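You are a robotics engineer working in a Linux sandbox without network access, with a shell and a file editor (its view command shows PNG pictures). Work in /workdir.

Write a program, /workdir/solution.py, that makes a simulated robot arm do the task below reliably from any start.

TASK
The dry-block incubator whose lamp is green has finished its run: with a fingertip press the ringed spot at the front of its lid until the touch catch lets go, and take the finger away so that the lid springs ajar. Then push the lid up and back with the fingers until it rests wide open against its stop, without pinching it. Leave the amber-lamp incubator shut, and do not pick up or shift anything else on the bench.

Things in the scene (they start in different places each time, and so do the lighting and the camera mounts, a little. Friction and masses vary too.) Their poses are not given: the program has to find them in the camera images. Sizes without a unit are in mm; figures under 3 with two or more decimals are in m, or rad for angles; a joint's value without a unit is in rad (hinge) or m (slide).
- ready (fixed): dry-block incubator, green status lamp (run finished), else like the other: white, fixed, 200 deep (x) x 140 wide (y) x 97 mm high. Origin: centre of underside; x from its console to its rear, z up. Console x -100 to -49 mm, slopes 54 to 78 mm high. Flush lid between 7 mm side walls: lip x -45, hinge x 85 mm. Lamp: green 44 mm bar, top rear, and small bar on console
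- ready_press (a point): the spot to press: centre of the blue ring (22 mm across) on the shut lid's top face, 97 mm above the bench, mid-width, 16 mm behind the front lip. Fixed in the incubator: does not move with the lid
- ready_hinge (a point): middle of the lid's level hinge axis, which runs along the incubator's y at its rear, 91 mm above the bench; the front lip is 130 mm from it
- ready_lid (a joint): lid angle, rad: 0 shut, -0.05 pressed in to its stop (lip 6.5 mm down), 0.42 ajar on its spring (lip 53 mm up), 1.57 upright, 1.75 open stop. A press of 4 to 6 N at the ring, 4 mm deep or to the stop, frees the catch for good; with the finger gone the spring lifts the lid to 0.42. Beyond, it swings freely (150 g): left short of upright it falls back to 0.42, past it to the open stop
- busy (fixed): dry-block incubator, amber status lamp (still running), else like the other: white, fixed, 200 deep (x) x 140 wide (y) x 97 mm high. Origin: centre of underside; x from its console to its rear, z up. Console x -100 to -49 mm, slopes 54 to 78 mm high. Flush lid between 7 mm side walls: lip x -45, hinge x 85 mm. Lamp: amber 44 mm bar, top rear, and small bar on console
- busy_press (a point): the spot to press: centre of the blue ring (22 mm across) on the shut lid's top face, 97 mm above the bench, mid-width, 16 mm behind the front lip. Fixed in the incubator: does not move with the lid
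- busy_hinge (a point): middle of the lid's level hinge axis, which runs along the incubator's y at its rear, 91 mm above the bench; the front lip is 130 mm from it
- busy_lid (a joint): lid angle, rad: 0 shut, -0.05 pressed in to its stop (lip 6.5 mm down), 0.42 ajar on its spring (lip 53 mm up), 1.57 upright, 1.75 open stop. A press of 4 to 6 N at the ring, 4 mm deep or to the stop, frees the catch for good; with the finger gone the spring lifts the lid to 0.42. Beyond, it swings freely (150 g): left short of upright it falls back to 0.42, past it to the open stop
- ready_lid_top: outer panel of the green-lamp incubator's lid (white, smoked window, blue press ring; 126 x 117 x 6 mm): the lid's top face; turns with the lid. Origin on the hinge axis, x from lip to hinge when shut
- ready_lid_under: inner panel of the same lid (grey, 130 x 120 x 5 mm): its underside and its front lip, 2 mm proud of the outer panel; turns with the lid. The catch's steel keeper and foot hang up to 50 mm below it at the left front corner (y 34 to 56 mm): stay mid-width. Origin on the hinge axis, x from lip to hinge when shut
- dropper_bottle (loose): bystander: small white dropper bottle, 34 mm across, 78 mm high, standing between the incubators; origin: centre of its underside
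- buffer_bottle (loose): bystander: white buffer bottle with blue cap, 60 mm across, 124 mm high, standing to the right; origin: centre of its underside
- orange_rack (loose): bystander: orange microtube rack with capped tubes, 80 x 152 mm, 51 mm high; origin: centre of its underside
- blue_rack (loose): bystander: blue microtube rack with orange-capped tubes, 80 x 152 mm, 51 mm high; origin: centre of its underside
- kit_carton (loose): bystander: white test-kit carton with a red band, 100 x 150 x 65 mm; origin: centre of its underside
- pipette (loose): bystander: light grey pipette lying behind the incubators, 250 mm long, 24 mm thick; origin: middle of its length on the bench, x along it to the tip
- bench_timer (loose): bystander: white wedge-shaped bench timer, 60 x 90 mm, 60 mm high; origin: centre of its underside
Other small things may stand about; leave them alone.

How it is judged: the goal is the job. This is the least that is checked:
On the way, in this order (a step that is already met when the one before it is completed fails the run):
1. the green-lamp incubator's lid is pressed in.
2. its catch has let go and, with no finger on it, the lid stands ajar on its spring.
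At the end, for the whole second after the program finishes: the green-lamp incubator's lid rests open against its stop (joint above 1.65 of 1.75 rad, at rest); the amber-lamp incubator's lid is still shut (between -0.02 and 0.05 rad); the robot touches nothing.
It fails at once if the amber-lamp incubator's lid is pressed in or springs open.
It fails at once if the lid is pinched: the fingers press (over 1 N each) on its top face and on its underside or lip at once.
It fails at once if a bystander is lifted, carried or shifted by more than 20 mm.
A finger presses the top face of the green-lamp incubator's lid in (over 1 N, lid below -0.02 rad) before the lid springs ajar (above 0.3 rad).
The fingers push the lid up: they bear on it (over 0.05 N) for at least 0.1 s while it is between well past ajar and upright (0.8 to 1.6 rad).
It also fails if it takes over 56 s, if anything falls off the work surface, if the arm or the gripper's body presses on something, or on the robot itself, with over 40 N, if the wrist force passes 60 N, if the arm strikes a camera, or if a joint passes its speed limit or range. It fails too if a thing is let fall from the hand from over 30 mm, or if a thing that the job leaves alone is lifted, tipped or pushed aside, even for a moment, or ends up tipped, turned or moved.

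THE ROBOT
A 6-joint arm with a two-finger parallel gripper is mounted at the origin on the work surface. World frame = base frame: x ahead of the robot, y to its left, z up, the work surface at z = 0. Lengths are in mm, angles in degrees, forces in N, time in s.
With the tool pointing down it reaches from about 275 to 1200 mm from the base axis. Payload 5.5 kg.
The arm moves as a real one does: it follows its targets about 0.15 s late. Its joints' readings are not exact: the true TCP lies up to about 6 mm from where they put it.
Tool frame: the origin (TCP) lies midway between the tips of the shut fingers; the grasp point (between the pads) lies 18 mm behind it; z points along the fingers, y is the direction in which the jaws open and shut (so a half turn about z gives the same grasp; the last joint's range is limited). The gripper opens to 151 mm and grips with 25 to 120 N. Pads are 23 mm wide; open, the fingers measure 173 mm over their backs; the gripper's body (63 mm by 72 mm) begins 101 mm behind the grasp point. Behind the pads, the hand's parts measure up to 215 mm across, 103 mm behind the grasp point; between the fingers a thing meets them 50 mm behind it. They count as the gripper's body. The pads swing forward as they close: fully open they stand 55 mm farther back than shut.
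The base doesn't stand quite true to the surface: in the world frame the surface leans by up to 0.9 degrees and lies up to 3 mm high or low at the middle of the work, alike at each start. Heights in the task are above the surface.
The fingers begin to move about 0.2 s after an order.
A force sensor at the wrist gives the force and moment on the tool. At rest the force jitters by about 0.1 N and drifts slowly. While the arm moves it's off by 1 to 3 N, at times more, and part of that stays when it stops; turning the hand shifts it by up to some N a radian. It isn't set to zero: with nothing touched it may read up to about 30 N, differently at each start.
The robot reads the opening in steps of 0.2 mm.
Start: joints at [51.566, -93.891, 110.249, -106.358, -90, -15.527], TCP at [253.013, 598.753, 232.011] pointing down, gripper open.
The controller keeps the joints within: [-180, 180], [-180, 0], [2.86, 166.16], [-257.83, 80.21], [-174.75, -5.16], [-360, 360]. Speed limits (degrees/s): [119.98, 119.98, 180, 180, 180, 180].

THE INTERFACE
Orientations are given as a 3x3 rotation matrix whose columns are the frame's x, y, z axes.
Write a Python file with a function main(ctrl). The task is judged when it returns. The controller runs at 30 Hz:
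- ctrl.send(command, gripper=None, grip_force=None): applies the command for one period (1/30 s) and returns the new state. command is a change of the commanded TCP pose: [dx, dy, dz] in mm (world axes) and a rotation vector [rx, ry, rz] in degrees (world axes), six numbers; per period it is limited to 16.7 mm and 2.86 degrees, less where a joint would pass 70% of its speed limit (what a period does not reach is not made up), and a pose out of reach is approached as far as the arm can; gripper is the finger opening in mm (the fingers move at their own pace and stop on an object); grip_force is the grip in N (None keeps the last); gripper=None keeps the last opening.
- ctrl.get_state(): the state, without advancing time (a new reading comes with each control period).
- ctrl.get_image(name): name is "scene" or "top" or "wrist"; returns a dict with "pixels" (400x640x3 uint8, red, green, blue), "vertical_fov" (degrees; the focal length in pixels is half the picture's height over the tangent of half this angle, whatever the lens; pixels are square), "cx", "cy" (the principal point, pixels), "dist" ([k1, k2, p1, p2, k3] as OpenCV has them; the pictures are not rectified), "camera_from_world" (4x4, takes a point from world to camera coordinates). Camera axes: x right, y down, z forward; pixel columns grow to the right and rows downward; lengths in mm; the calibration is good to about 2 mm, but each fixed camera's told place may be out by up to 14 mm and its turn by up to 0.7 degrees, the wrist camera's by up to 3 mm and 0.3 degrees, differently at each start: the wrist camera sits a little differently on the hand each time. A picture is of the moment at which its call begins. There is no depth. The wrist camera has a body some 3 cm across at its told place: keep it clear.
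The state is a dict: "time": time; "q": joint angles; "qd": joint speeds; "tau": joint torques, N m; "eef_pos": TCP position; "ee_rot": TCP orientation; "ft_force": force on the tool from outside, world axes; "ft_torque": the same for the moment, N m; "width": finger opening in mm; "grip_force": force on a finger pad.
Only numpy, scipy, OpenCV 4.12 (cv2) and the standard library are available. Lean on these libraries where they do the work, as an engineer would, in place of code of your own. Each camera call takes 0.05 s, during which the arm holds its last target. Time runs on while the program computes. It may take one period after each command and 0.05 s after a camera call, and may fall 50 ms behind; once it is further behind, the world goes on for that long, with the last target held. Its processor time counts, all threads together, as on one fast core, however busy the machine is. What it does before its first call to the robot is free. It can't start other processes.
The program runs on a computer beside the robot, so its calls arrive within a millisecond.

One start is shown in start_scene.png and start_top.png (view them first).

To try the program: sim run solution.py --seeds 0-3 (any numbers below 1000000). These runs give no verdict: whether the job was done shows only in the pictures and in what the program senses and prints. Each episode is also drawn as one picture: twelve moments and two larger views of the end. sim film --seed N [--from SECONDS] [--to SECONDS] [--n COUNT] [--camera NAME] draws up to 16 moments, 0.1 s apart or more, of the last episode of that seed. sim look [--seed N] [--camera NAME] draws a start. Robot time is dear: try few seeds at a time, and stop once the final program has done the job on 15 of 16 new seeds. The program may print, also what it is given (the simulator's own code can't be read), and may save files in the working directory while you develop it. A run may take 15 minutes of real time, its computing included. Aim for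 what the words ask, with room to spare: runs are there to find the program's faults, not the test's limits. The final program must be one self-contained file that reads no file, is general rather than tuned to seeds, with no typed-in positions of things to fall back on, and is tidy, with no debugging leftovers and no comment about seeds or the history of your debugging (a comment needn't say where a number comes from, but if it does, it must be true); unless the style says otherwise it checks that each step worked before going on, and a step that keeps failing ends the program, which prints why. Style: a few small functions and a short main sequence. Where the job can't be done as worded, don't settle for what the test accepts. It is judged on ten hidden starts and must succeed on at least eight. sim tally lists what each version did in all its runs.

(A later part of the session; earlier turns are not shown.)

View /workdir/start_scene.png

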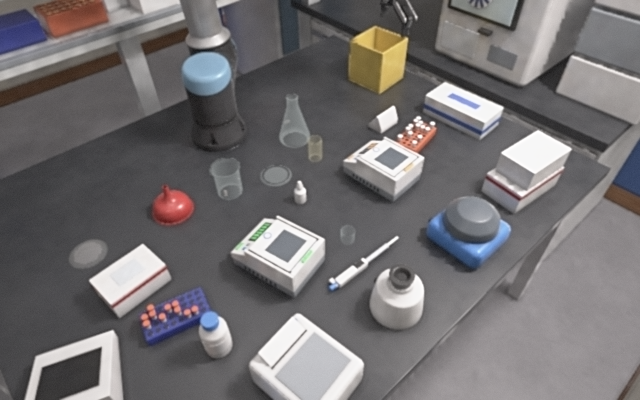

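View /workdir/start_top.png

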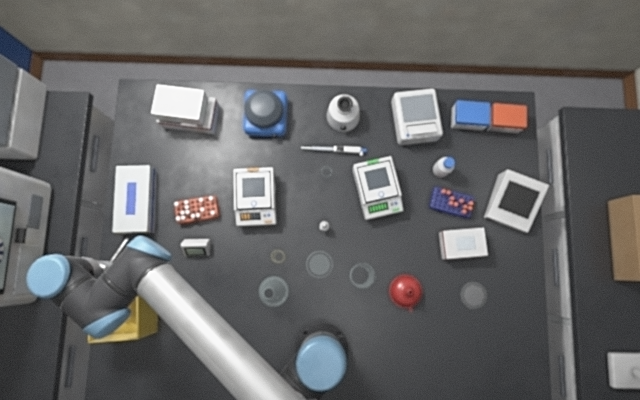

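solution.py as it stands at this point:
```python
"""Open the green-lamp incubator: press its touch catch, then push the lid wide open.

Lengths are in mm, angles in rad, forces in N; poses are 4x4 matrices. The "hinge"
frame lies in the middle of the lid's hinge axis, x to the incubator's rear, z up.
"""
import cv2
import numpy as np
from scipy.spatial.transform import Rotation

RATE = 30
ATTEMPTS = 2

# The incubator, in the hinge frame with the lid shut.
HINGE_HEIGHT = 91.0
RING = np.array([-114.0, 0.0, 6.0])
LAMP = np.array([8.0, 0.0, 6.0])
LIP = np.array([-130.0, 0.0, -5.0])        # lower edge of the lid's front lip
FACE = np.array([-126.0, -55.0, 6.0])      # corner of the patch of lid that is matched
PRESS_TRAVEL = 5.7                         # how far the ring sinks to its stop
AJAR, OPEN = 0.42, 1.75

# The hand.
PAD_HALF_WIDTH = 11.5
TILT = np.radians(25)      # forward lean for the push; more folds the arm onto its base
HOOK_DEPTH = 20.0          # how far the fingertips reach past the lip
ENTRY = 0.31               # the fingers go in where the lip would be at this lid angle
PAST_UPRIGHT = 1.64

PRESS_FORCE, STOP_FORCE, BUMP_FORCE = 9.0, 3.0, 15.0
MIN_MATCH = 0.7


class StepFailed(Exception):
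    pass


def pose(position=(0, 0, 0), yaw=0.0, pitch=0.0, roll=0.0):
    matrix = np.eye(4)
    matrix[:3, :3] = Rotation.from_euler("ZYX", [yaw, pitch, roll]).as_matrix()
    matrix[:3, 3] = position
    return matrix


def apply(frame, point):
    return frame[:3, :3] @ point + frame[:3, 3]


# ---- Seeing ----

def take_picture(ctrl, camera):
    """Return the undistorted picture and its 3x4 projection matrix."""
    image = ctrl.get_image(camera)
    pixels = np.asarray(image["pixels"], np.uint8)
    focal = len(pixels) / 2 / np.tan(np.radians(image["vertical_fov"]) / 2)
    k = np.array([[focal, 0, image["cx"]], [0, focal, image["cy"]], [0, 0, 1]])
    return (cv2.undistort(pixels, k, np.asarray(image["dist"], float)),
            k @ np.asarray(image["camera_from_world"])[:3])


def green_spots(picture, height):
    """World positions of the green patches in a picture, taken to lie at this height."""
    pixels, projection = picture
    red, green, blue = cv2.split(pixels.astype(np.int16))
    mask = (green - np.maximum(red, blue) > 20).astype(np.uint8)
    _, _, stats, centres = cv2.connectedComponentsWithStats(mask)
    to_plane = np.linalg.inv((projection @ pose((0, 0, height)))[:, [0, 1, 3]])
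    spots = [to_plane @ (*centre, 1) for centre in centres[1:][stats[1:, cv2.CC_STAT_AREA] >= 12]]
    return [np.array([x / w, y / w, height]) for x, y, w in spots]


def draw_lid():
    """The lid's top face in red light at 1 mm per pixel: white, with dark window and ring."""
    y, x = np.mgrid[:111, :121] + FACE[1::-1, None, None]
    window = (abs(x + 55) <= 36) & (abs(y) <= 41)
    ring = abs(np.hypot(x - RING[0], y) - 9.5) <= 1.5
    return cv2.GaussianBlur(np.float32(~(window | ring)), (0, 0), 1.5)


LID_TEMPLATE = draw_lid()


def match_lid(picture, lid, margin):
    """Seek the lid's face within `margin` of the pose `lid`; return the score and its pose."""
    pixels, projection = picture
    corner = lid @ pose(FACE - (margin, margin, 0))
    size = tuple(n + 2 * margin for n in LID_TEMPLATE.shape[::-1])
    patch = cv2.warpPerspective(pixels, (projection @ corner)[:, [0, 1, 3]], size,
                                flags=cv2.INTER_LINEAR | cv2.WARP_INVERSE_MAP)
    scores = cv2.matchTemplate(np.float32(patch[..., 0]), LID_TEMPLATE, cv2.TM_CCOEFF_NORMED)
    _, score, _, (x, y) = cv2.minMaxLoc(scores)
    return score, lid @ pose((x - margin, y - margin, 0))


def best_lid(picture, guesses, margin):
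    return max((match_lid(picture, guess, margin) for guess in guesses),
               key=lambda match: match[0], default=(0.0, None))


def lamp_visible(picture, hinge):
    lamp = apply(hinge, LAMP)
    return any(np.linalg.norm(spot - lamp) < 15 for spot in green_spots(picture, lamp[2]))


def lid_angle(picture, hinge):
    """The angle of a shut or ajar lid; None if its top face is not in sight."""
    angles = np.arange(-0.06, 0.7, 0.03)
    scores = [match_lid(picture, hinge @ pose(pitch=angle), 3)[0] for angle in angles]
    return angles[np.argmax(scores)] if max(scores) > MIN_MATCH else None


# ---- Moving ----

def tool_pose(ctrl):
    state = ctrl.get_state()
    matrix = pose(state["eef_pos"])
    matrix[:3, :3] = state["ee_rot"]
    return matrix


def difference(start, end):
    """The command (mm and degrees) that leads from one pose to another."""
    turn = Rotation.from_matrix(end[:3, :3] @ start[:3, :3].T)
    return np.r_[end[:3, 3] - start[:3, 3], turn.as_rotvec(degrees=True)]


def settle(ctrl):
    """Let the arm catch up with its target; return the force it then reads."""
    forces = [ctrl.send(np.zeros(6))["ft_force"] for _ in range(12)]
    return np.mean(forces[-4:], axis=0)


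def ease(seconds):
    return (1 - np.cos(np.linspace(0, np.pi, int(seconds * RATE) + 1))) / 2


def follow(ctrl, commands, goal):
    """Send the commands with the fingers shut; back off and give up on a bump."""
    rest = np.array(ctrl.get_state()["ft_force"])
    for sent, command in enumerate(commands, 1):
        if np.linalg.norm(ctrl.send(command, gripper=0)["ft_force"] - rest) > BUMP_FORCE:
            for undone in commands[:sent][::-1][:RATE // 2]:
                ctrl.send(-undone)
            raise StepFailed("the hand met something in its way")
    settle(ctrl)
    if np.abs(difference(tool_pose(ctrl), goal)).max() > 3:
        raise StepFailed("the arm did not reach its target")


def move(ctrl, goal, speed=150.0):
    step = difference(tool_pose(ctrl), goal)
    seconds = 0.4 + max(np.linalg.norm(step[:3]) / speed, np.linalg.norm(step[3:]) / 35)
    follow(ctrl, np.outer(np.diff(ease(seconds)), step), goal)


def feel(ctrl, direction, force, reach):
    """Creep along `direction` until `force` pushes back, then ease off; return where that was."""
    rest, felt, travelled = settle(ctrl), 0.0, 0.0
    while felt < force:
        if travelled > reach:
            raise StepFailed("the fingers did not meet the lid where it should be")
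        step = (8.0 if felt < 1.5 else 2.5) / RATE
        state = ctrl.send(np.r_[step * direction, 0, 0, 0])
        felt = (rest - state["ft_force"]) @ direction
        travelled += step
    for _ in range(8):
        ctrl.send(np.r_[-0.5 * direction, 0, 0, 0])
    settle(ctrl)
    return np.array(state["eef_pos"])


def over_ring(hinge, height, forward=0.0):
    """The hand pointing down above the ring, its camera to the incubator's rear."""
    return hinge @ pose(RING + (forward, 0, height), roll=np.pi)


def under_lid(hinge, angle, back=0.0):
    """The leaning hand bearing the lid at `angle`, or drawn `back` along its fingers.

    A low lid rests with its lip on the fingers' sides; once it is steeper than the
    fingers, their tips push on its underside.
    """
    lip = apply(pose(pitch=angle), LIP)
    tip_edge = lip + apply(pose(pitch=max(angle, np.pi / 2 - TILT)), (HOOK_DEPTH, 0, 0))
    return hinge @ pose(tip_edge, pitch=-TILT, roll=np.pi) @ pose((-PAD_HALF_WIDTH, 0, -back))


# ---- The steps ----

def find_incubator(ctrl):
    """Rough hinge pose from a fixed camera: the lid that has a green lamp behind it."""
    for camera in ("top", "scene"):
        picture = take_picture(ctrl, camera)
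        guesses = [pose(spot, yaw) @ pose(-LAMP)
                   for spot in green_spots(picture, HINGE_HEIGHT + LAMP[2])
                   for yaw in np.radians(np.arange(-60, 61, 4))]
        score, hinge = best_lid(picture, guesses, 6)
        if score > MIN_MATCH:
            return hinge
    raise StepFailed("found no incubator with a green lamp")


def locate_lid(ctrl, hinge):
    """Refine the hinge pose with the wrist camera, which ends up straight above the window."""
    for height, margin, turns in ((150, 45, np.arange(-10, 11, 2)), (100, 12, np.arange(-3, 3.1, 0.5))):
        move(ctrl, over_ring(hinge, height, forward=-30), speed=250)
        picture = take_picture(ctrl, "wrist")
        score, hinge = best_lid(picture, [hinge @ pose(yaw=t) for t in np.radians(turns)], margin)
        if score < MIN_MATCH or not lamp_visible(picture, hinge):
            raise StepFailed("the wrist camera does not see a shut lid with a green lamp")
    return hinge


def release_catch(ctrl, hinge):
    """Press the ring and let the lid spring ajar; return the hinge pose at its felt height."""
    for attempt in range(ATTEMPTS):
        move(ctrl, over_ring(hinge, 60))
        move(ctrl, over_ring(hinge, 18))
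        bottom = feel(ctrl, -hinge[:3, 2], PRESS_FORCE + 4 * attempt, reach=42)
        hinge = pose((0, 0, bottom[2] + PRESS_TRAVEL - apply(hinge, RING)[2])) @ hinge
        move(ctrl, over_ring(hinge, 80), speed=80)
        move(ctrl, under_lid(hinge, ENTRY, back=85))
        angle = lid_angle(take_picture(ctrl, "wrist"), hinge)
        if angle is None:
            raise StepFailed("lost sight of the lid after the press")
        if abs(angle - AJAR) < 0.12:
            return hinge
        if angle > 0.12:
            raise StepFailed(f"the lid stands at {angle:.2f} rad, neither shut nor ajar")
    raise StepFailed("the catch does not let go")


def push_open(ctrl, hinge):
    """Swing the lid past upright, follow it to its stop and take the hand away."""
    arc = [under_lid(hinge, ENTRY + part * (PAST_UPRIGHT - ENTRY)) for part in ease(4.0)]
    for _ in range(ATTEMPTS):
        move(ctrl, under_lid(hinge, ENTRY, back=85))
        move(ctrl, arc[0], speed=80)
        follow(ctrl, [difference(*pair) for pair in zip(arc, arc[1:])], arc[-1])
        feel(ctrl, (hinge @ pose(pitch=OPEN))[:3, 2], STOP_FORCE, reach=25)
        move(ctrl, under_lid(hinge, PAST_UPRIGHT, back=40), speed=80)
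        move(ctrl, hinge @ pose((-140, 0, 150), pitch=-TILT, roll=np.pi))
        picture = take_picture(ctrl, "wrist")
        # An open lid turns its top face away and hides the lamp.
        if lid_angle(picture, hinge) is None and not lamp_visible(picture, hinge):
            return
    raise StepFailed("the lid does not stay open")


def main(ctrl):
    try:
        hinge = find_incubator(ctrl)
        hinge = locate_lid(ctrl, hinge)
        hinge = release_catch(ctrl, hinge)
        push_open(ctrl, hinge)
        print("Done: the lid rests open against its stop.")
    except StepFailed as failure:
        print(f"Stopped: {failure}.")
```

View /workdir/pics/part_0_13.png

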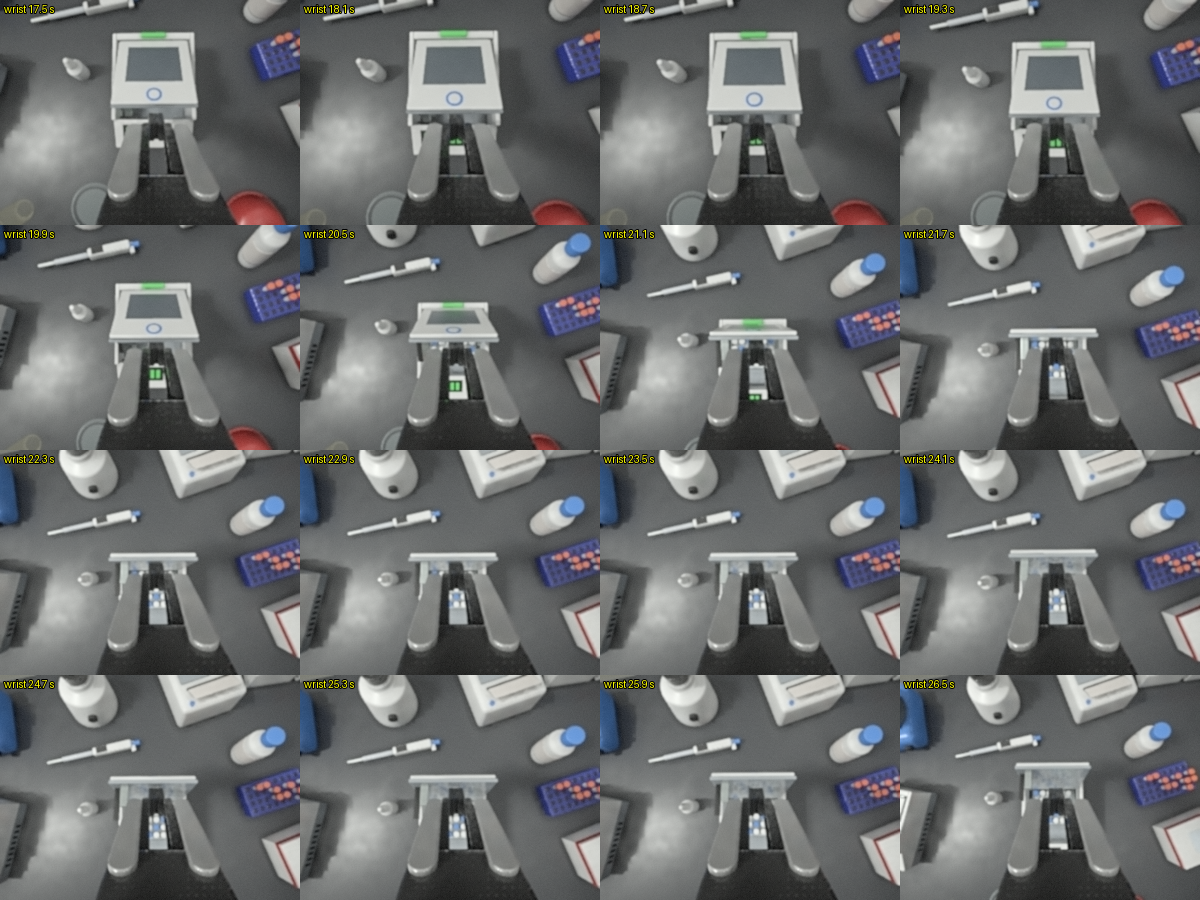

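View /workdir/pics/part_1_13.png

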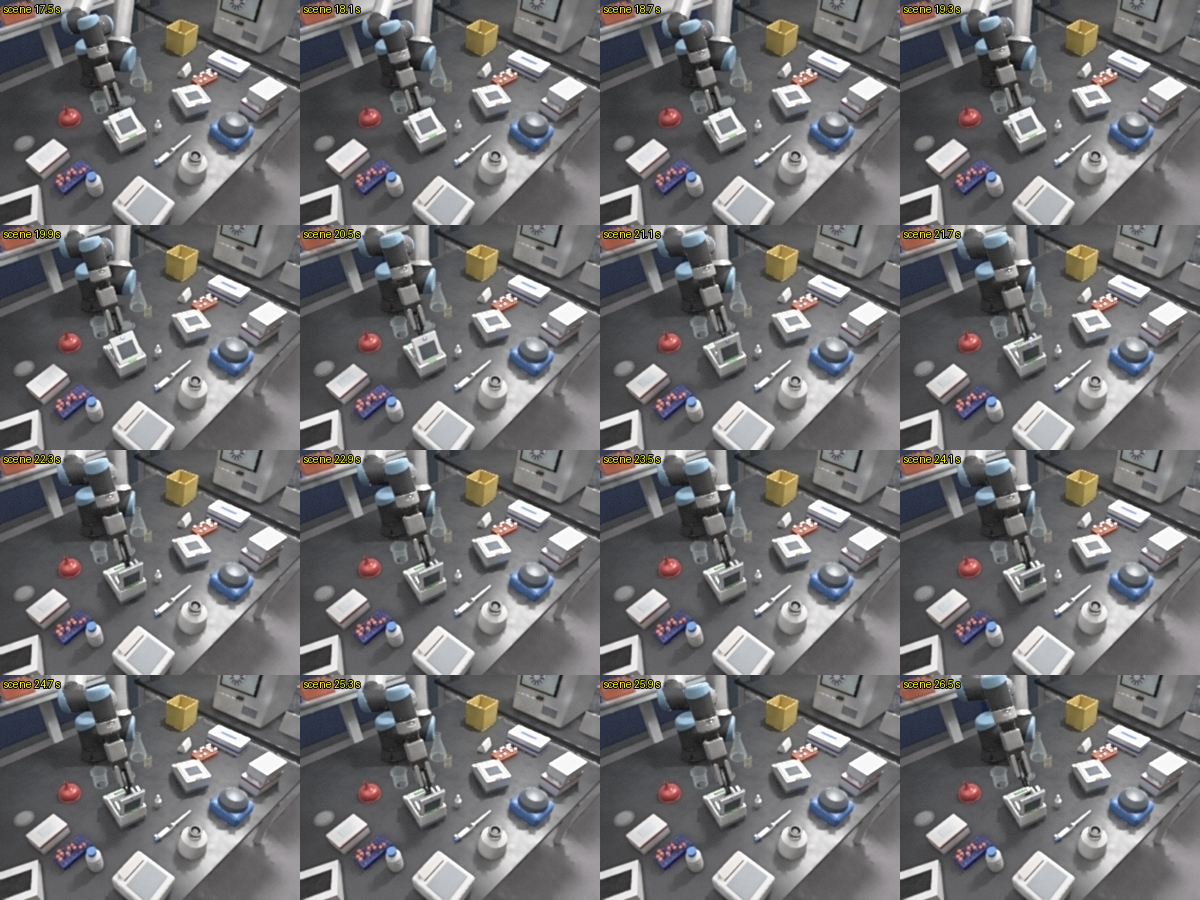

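```bash
cd /workdir; python3 - <<'E'
s=open('solution.py').read()
s=s.replace('def feel(ctrl, direction, force, reach):','def feel(ctrl, direction, force, reach, speed):').replace('(8.0 if felt','(speed if felt')
s=s.replace('reach=42)','reach=42, speed=8)').replace('reach=25)','reach=25, speed=3)').replace('PAST_UPRIGHT = 1.64','PAST_UPRIGHT = 1.65').replace('= 9.0, 3.0, 15.0','= 9.0, 2.5, 15.0')
open('solution.py','w').write(s)
E
for s in $(seq 50 149); do sim look --seed $s --camera top; done | awk '{print $2}' >> looks.txt
cat > t4.py <<'E'
import cv2,numpy as np,pickle
import solution as S
im0=pickle.load(open('d/p0.pkl','rb'))['top'][0]
class C:
    def get_image(s,n): return s.im
c=C();R=[]
for k,f in enumerate(open('looks.txt').read().split()):
    c.im=dict(im0,pixels=cv2.imread(f)[...,::-1].copy())
    p=S.take_picture(c,'top')
    sc,h=S.best_lid(p,[S.pose(spot,y)@S.pose(-S.LAMP) for spot in S.green_spots(p,97) for y in np.radians(np.arange(-60,61,4))],6)
    w=S.apply(S.under_lid(h,S.ENTRY,85),np.array([0,0,-399.]))
    R.append((k+10,sc,np.hypot(*w[:2]),*S.apply(h,S.RING)[:2],np.degrees(np.arctan2(h[1,0],h[0,0]))))
R=np.array(R);np.set_printoptions(precision=2,suppress=True)
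print(R[np.argsort(R[:,1])[:5]]);print(R[np.argsort(R[:,2])[:6]]);print(R.min(0),R.max(0))
E
python3 t4.py
```

```text
[[  31.      0.95  360.62  502.36 -236.11   -4.  ]
 [  11.      0.96  423.85  477.01  231.33  -24.  ]
 [ 133.      0.96  374.38  536.15  211.42    4.  ]
 [ 128.      0.96  316.04  491.12 -173.03   -4.  ]
 [  39.      0.97  319.88  516.41 -139.46   -8.  ]]
[[  92.      0.98  269.24  466.78 -127.6    -8.  ]
 [  13.      0.98  275.73  476.32 -127.36  -12.  ]
 [ 123.      0.97  282.94  482.22 -135.06  -16.  ]
 [  19.      0.98  284.61  481.66 -140.09  -20.  ]
 [  44.      0.97  288.96  470.72  186.97   24.  ]
 [ 127.      0.98  291.56  467.09  196.46   16.  ]]
[  10.      0.95  269.24  461.87 -283.33  -24.  ] [149.     0.99 502.93 580.84 308.65  24.  ]
```

```bash
cd /workdir; cat solution.py hook.py > dev.py; for s in 92 46 44 31; do sim run dev.py --seeds $s; done; cat > mont.py <<'E'
import sys,cv2,numpy as np
ims=[cv2.resize(cv2.imread(f)[675:],(800,300),interpolation=cv2.INTER_AREA) for f in sys.argv[1:]]
if len(ims)%2: ims.append(ims[0]*0)
cv2.imwrite('m.png',np.vstack([np.hstack(ims[i:i+2]) for i in range(0,len(ims),2)]))
E
python3 mont.py $(ls -t pics/film_* | head -4 | tac)
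```

View /workdir/m.png

```text
seed 92: ran (31.87 s, 0.05 s of it while the program computed)
  peaks (forces smoothed over 0.04 s; joint_speed as a share of its limit): {'wrist_N': 12.83, 'joint_speed': 0.45}
  printed:
    0.1 match 0.98 [ 459.9 -145.    97. ] -8.0
    4.0 match 1.00 [ 478.3 -164.8   97. ] -8.0
    5.0 match 1.00 [ 477.3 -164.6   97. ] -8.0
    12.3 feel travel 17.1 Fmax 13.5
    15.7 lid_angle 0.42
      ring z 100.1
    22.7 follow travel 152.5 Fmax 1.8
    27.6 feel travel 7.5 Fmax 5.2
    30.6 lid_angle None
    Done: the lid rests open against its stop.
seed 92 drawn, picture: /workdir/pics/film_6_92.png
1 run
seed 46: ran (30.82 s)
  peaks (forces smoothed over 0.04 s; joint_speed as a share of its limit): {'wrist_N': 12.75, 'joint_speed': 0.31}
  printed:
    0.1 match 0.96 [557.3 148.7  97. ] 4.0
    3.0 match 0.99 [560. 151.  97.] 6.0
    4.0 match 0.97 [559.  150.9  97. ] 5.5
    11.7 feel travel 20.8 Fmax 13.3
    15.1 lid_angle 0.42
      ring z 96.4
    22.1 follow travel 152.5 Fmax 1.5
    26.6 feel travel 6.2 Fmax 5.3
    29.5 lid_angle None
    Done: the lid rests open against its stop.
seed 46 drawn, picture: /workdir/pics/film_7_46.png
1 run
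seed 44: ran (32.2 s, 0.05 s of it while the program computed)
  peaks (forces smoothed over 0.04 s; joint_speed as a share of its limit): {'wrist_N': 13.06, 'joint_speed': 0.33}
  printed:
    0.1 match 0.97 [494.7 174.2  97. ] 20.0
    2.9 match 0.99 [486.4 167.6  97. ] 22.0
    3.9 match 0.99 [486.1 168.6  97. ] 21.0
    11.7 feel travel 20.3 Fmax 13.6
    15.0 lid_angle 0.45
      ring z 96.8
    22.1 follow travel 152.5 Fmax 1.6
    27.9 feel travel 10.4 Fmax 5.3
    30.9 lid_angle None
    Done: the lid rests open against its stop.
seed 44 drawn, picture: /workdir/pics/film_8_44.png
1 run
seed 31: ran (32.15 s)
  peaks (forces smoothed over 0.04 s; joint_speed as a share of its limit): {'wrist_N': 12.06, 'joint_speed': 0.42}
  printed:
    0.1 match 0.97 [ 552.4 -271.9   97. ] 0.0
    4.5 match 0.99 [ 534.  -281.3   97. ] -2.0
    5.6 match 0.97 [ 535.  -281.3   97. ] -1.5
    12.9 feel travel 17.0 Fmax 12.4
    16.2 lid_angle 0.42
      ring z 100.2
    23.3 follow travel 152.5 Fmax 1.7
    27.9 feel travel 6.7 Fmax 4.7
    30.9 lid_angle None
    Done: the lid rests open against its stop.
seed 31 drawn, picture: /workdir/pics/film_9_31.png
1 run
```

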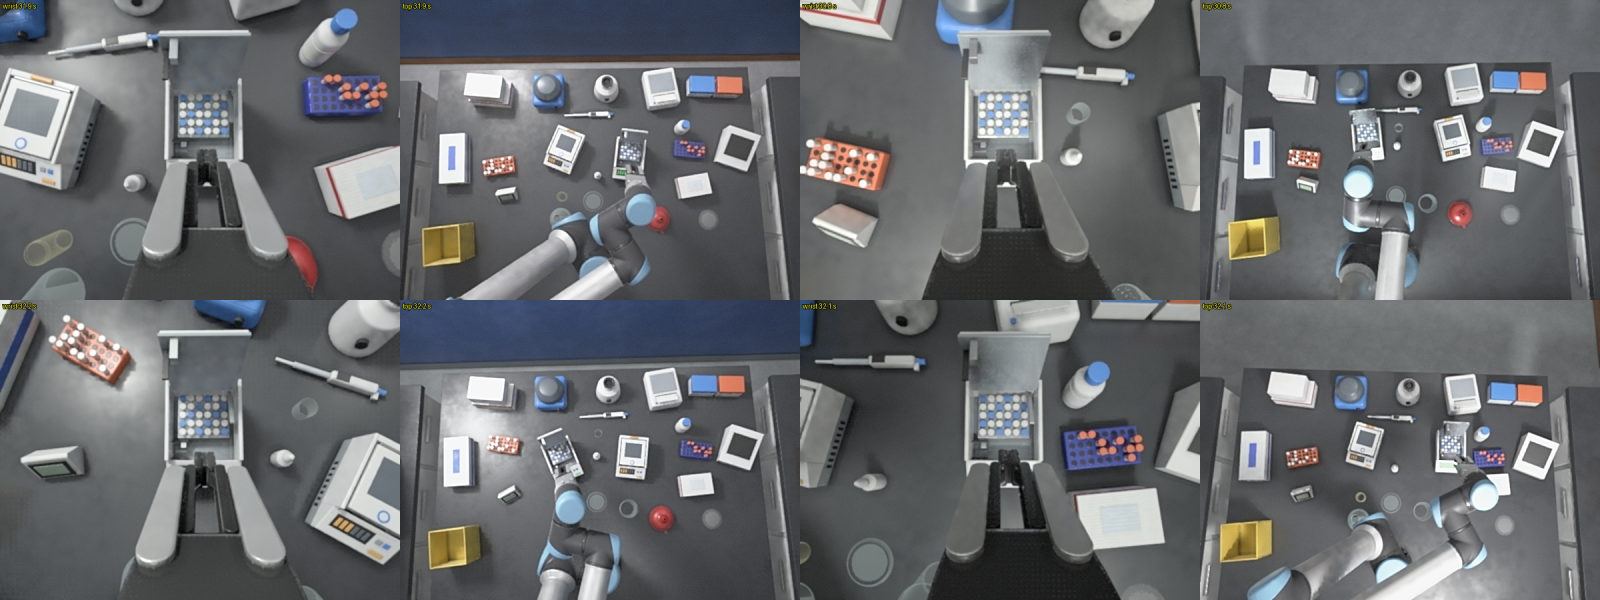

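```bash
cd /workdir; cat > t5.py <<'E'
import pickle,glob,numpy as np,solution as S,cv2
np.set_printoptions(precision=2,suppress=True,linewidth=150)
class C:
    def get_image(s,n): return s.im
c=C();tiles=[]
for f in sorted(glob.glob('d/log_*'))[1:]:
    L=pickle.load(open(f,'rb'));P=[]
    for n,i in L['im']: c.im=i;P.append(S.take_picture(c,n))
    c.im=L['im'][0][1];h=S.find_incubator(c)
    h=S.best_lid(P[2],[h@S.pose(yaw=t) for t in np.radians(np.arange(-6,6,.5))],45)[1]
    print(f,[round(max(S.match_lid(p,h@S.pose(pitch=a),3)[0] for a in np.arange(-.06,.7,.03)),2) for p in P[3:]],[S.lamp_visible(p,h) for p in P[1:]])
    q=np.array([s['q'] for s in L['s']]);tau=np.array([s['tau'] for s in L['s']])
    print(' q',q.min(0),q.max(0));print(' tau',tau[160:].min(0),tau[160:].max(0))
    tiles.append(np.hstack([p[0][:260,200:460] for p in P[1:]]))
    if f.endswith('002.pkl'):
        for s in L['s'][400:640:12]: print(round(s['time'],1),s['q'][:3],s['tau'])
cv2.imwrite('m.png',np.vstack(tiles)[...,::-1])
E
python3 t5.py
```

View /workdir/m.png

```text
d/log_001.pkl [0.99, -0.1] [True, True, True, False]
 q [ -59.43 -137.26  110.25 -137.42  -90.02  -45.12] [ 51.57 -93.89 151.52 -96.64 -71.71 -13.24]
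 tau [ -5.82 -26.91 -53.18  -6.83  -0.61  -0.57] [ 12.12  39.07 -41.09  -3.36   1.82   1.2 ]
d/log_002.pkl [1.0, -0.02] [True, True, True, False]
 q [ -63.53 -136.32  110.25 -135.89  -90.02  -52.85] [ 51.57 -93.89 150.88 -94.64 -69.61 -13.67]
 tau [ -6.52 -26.82 -52.83  -6.01  -0.76  -0.67] [ 13.5   37.03 -41.14  -3.4    1.33   1.28]
13.6 [ -39.19 -107.3   127.38] [  0.08 -15.12 -45.26  -4.65   0.05   0.01]
14.0 [ -39.19 -107.67  126.62] [  0.28 -15.98 -46.52  -4.55   0.04  -0.05]
14.4 [ -39.61 -108.37  127.2 ] [ -4.24 -26.82 -42.99  -5.12   0.48  -0.54]
14.8 [ -46.65 -118.54  135.07] [ -6.31  -4.3  -46.31  -4.4    0.95  -0.54]
15.2 [ -60.06 -133.08  143.86] [  8.27  31.2  -52.3   -5.22   0.22   0.86]
15.6 [ -63.51 -136.3   145.35] [  0.41  23.05 -49.22  -5.08   1.04   0.03]
16.0 [ -63.52 -136.31  145.35] [ -0.11  22.68 -49.05  -5.15   1.1   -0.08]
16.4 [ -63.53 -136.32  145.35] [ -0.02  22.61 -49.11  -5.15   1.15   0.02]
16.8 [ -63.15 -135.83  145.68] [  1.47  25.03 -47.91  -5.52   1.02   0.19]
17.2 [ -60.98 -132.57  147.62] [  0.33  20.84 -47.88  -5.31   1.11   0.03]
17.6 [ -58.43 -127.67  149.84] [ -0.8   12.75 -46.99  -4.99   1.07  -0.1 ]
18.0 [ -57.23 -124.89  150.84] [ -0.6    8.91 -45.88  -4.87   1.05  -0.13]
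18.4 [ -57.19 -124.78  150.88] [  0.09  11.41 -45.35  -5.21   1.01   0.04]
18.8 [ -57.02 -124.86  150.52] [  0.38  11.37 -45.73  -5.19   1.01   0.03]
19.2 [ -56.42 -124.92  149.38] [  0.51  11.07 -46.85  -5.43   1.23   0.06]
19.6 [ -55.19 -124.5   147.5 ] [  0.51  10.52 -47.28  -5.55   1.05   0.01]
20.0 [ -53.27 -123.19  145.06] [  0.43   8.47 -47.35  -5.6    1.04   0.11]
20.4 [ -50.84 -120.96  142.38] [  0.13   4.94 -47.37  -5.57   1.03   0.05]
20.8 [ -48.36 -118.21  139.87] [ -0.21   0.12 -47.03  -5.57   1.04  -0.03]
21.2 [ -46.4  -115.71  138.01] [ -0.07  -3.42 -46.72  -5.45   0.88   0.  ]
d/log_003.pkl [0.96, -0.02] [True, True, True, False]
 q [  -7.58 -121.15  110.25 -151.62  -90.01  -15.53] [  51.57  -93.89  146.52 -102.53  -84.51   -7.  ]
 tau [ -1.34 -39.18 -52.14  -6.03  -0.27  -0.17] [  1.11  15.66 -41.03  -3.11   0.53   0.22]
d/log_004.pkl [0.99, 0.14] [True, True, True, False]
 q [ -18.19 -134.84  110.25 -140.01  -90.02  -36.46] [  51.57  -93.89  151.37 -100.8   -74.51  -14.84]
 tau [ -4.79 -28.44 -53.26  -6.08  -0.59  -0.45] [  9.06  36.35 -41.28  -3.29   0.95   0.86]
d/log_005.pkl [0.96, -0.01] [True, True, True, False]
 q [ -65.49 -119.79  110.25 -138.55  -90.02  -61.7 ] [ 51.57 -92.57 141.32 -97.36 -67.67 -15.53]
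 tau [ -5.68 -42.17 -50.26  -5.63  -0.91  -0.65] [  9.67   3.63 -40.37  -3.53   1.59   0.96]
```

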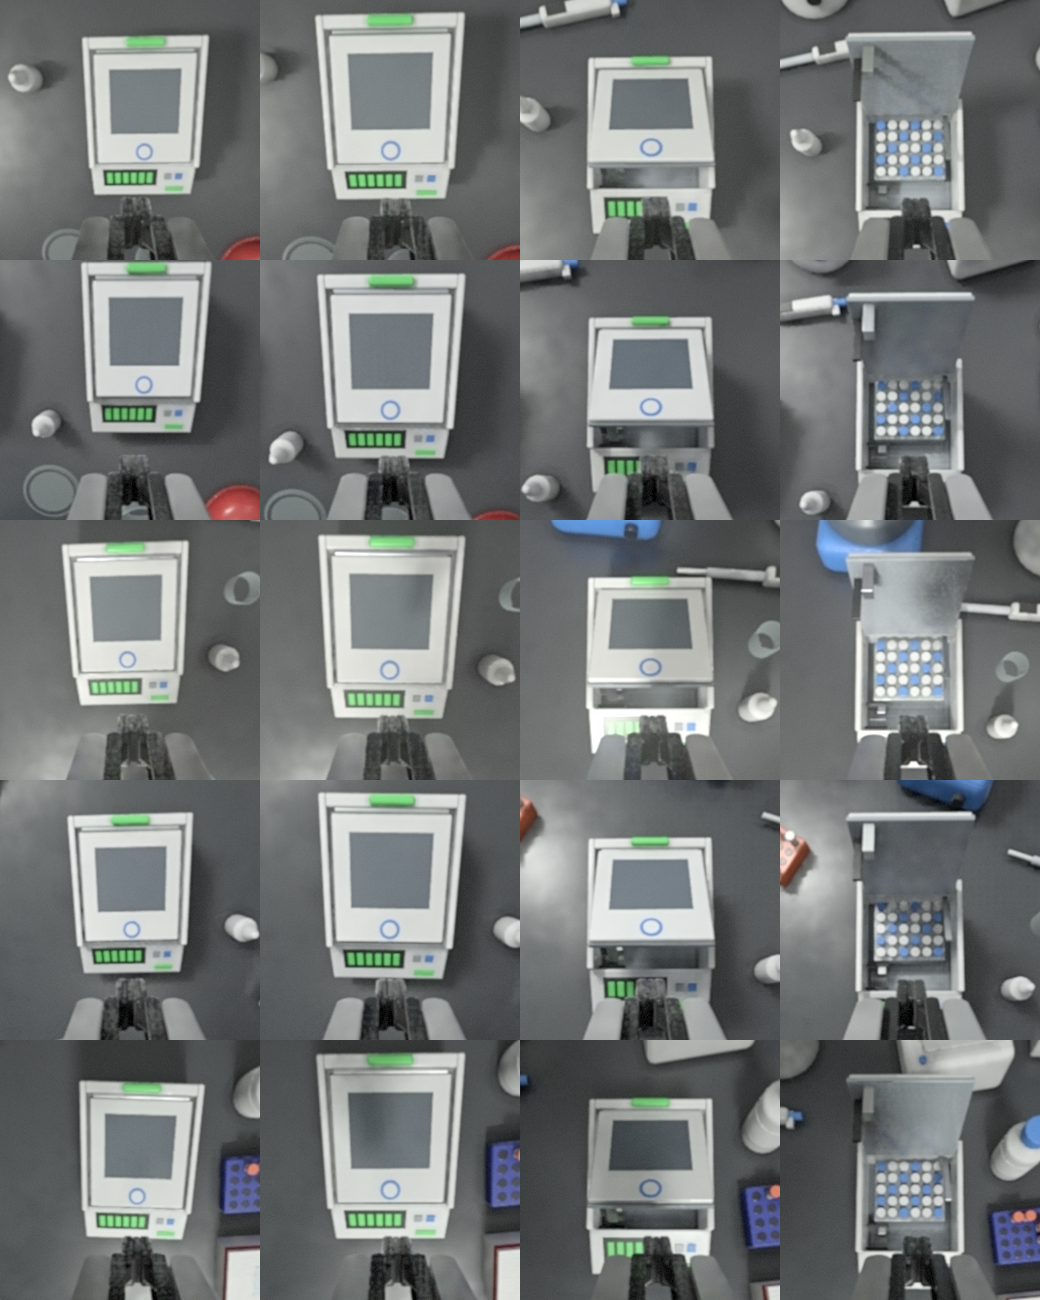

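```bash
cd /workdir; python3 - <<'E'
s=open('solution.py').read()
s=s.replace('''    for height, margin, turns in ((150, 45, np.arange(-10, 11, 2)), (100, 12, np.arange(-3, 3.1, 0.5))):
        move(ctrl, over_ring(hinge, height, forward=-30), speed=250)
        picture = take_picture(ctrl, "wrist")
        score, hinge = best_lid(picture, [hinge @ pose(yaw=t) for t in np.radians(turns)], margin)
''','''    for height, forward, margin, turn in ((150, 0, 45, 12), (100, -25, 12, 3)):
        move(ctrl, over_ring(hinge, height, forward), speed=250)
        picture = take_picture(ctrl, "wrist")
        guesses = [hinge @ pose(yaw=yaw) for yaw in np.radians(np.linspace(-turn, turn, 13))]
        score, hinge = best_lid(picture, guesses, margin)
''').replace("which ends up straight above the window","which ends up right above the window")
open('solution.py','w').write(s)
E
sim run solution.py --seeds 1000-1007; python3 mont.py pics/film_*_100[0-7].png
```

View /workdir/m.png

```text
seed 1000: ran (32.4 s, 0.05 s of it while the program computed)
  peaks (forces smoothed over 0.04 s; joint_speed as a share of its limit): {'wrist_N': 13.21, 'joint_speed': 0.41}
  printed:
    Done: the lid rests open against its stop.
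seed 1001: ran (32.4 s, 0.05 s of it while the program computed)
  peaks (forces smoothed over 0.04 s; joint_speed as a share of its limit): {'wrist_N': 12.67, 'joint_speed': 0.31}
  printed:
    Done: the lid rests open against its stop.
seed 1002: ran (33.23 s, 0.05 s of it while the program computed)
  peaks (forces smoothed over 0.04 s; joint_speed as a share of its limit): {'wrist_N': 12.51, 'joint_speed': 0.42}
  printed:
    Done: the lid rests open against its stop.
seed 1003: ran (31.97 s, 0.05 s of it while the program computed)
  peaks (forces smoothed over 0.04 s; joint_speed as a share of its limit): {'wrist_N': 13.41, 'joint_speed': 0.3}
  printed:
    Done: the lid rests open against its stop.
seed 1004: ran (32.22 s)
  peaks (forces smoothed over 0.04 s; joint_speed as a share of its limit): {'wrist_N': 12.61, 'joint_speed': 0.32}
  printed:
    Done: the lid rests open against its stop.
seed 1005: ran (30.47 s, 0.05 s of it while the program computed)
  peaks (forces smoothed over 0.04 s; joint_speed as a share of its limit): {'wrist_N': 12.67, 'joint_speed': 0.28}
  printed:
    Done: the lid rests open against its stop.
seed 1006: ran (31.98 s)
  peaks (forces smoothed over 0.04 s; joint_speed as a share of its limit): {'wrist_N': 12.77, 'joint_speed': 0.4}
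  printed:
    Done: the lid rests open against its stop.
seed 1007: ran (31.48 s)
  peaks (forces smoothed over 0.04 s; joint_speed as a share of its limit): {'wrist_N': 13.33, 'joint_speed': 0.4}
  printed:
    Done: the lid rests open against its stop.
seed 1000 drawn, picture: /workdir/pics/film_17_1000.png
seed 1001 drawn, picture: /workdir/pics/film_17_1001.png
seed 1002 drawn, picture: /workdir/pics/film_17_1002.png
seed 1003 drawn, picture: /workdir/pics/film_17_1003.png
seed 1004 drawn, picture: /workdir/pics/film_17_1004.png
seed 1005 drawn, picture: /workdir/pics/film_17_1005.png
seed 1006 drawn, picture: /workdir/pics/film_17_1006.png
seed 1007 drawn, picture: /workdir/pics/film_17_1007.png
8 run
```

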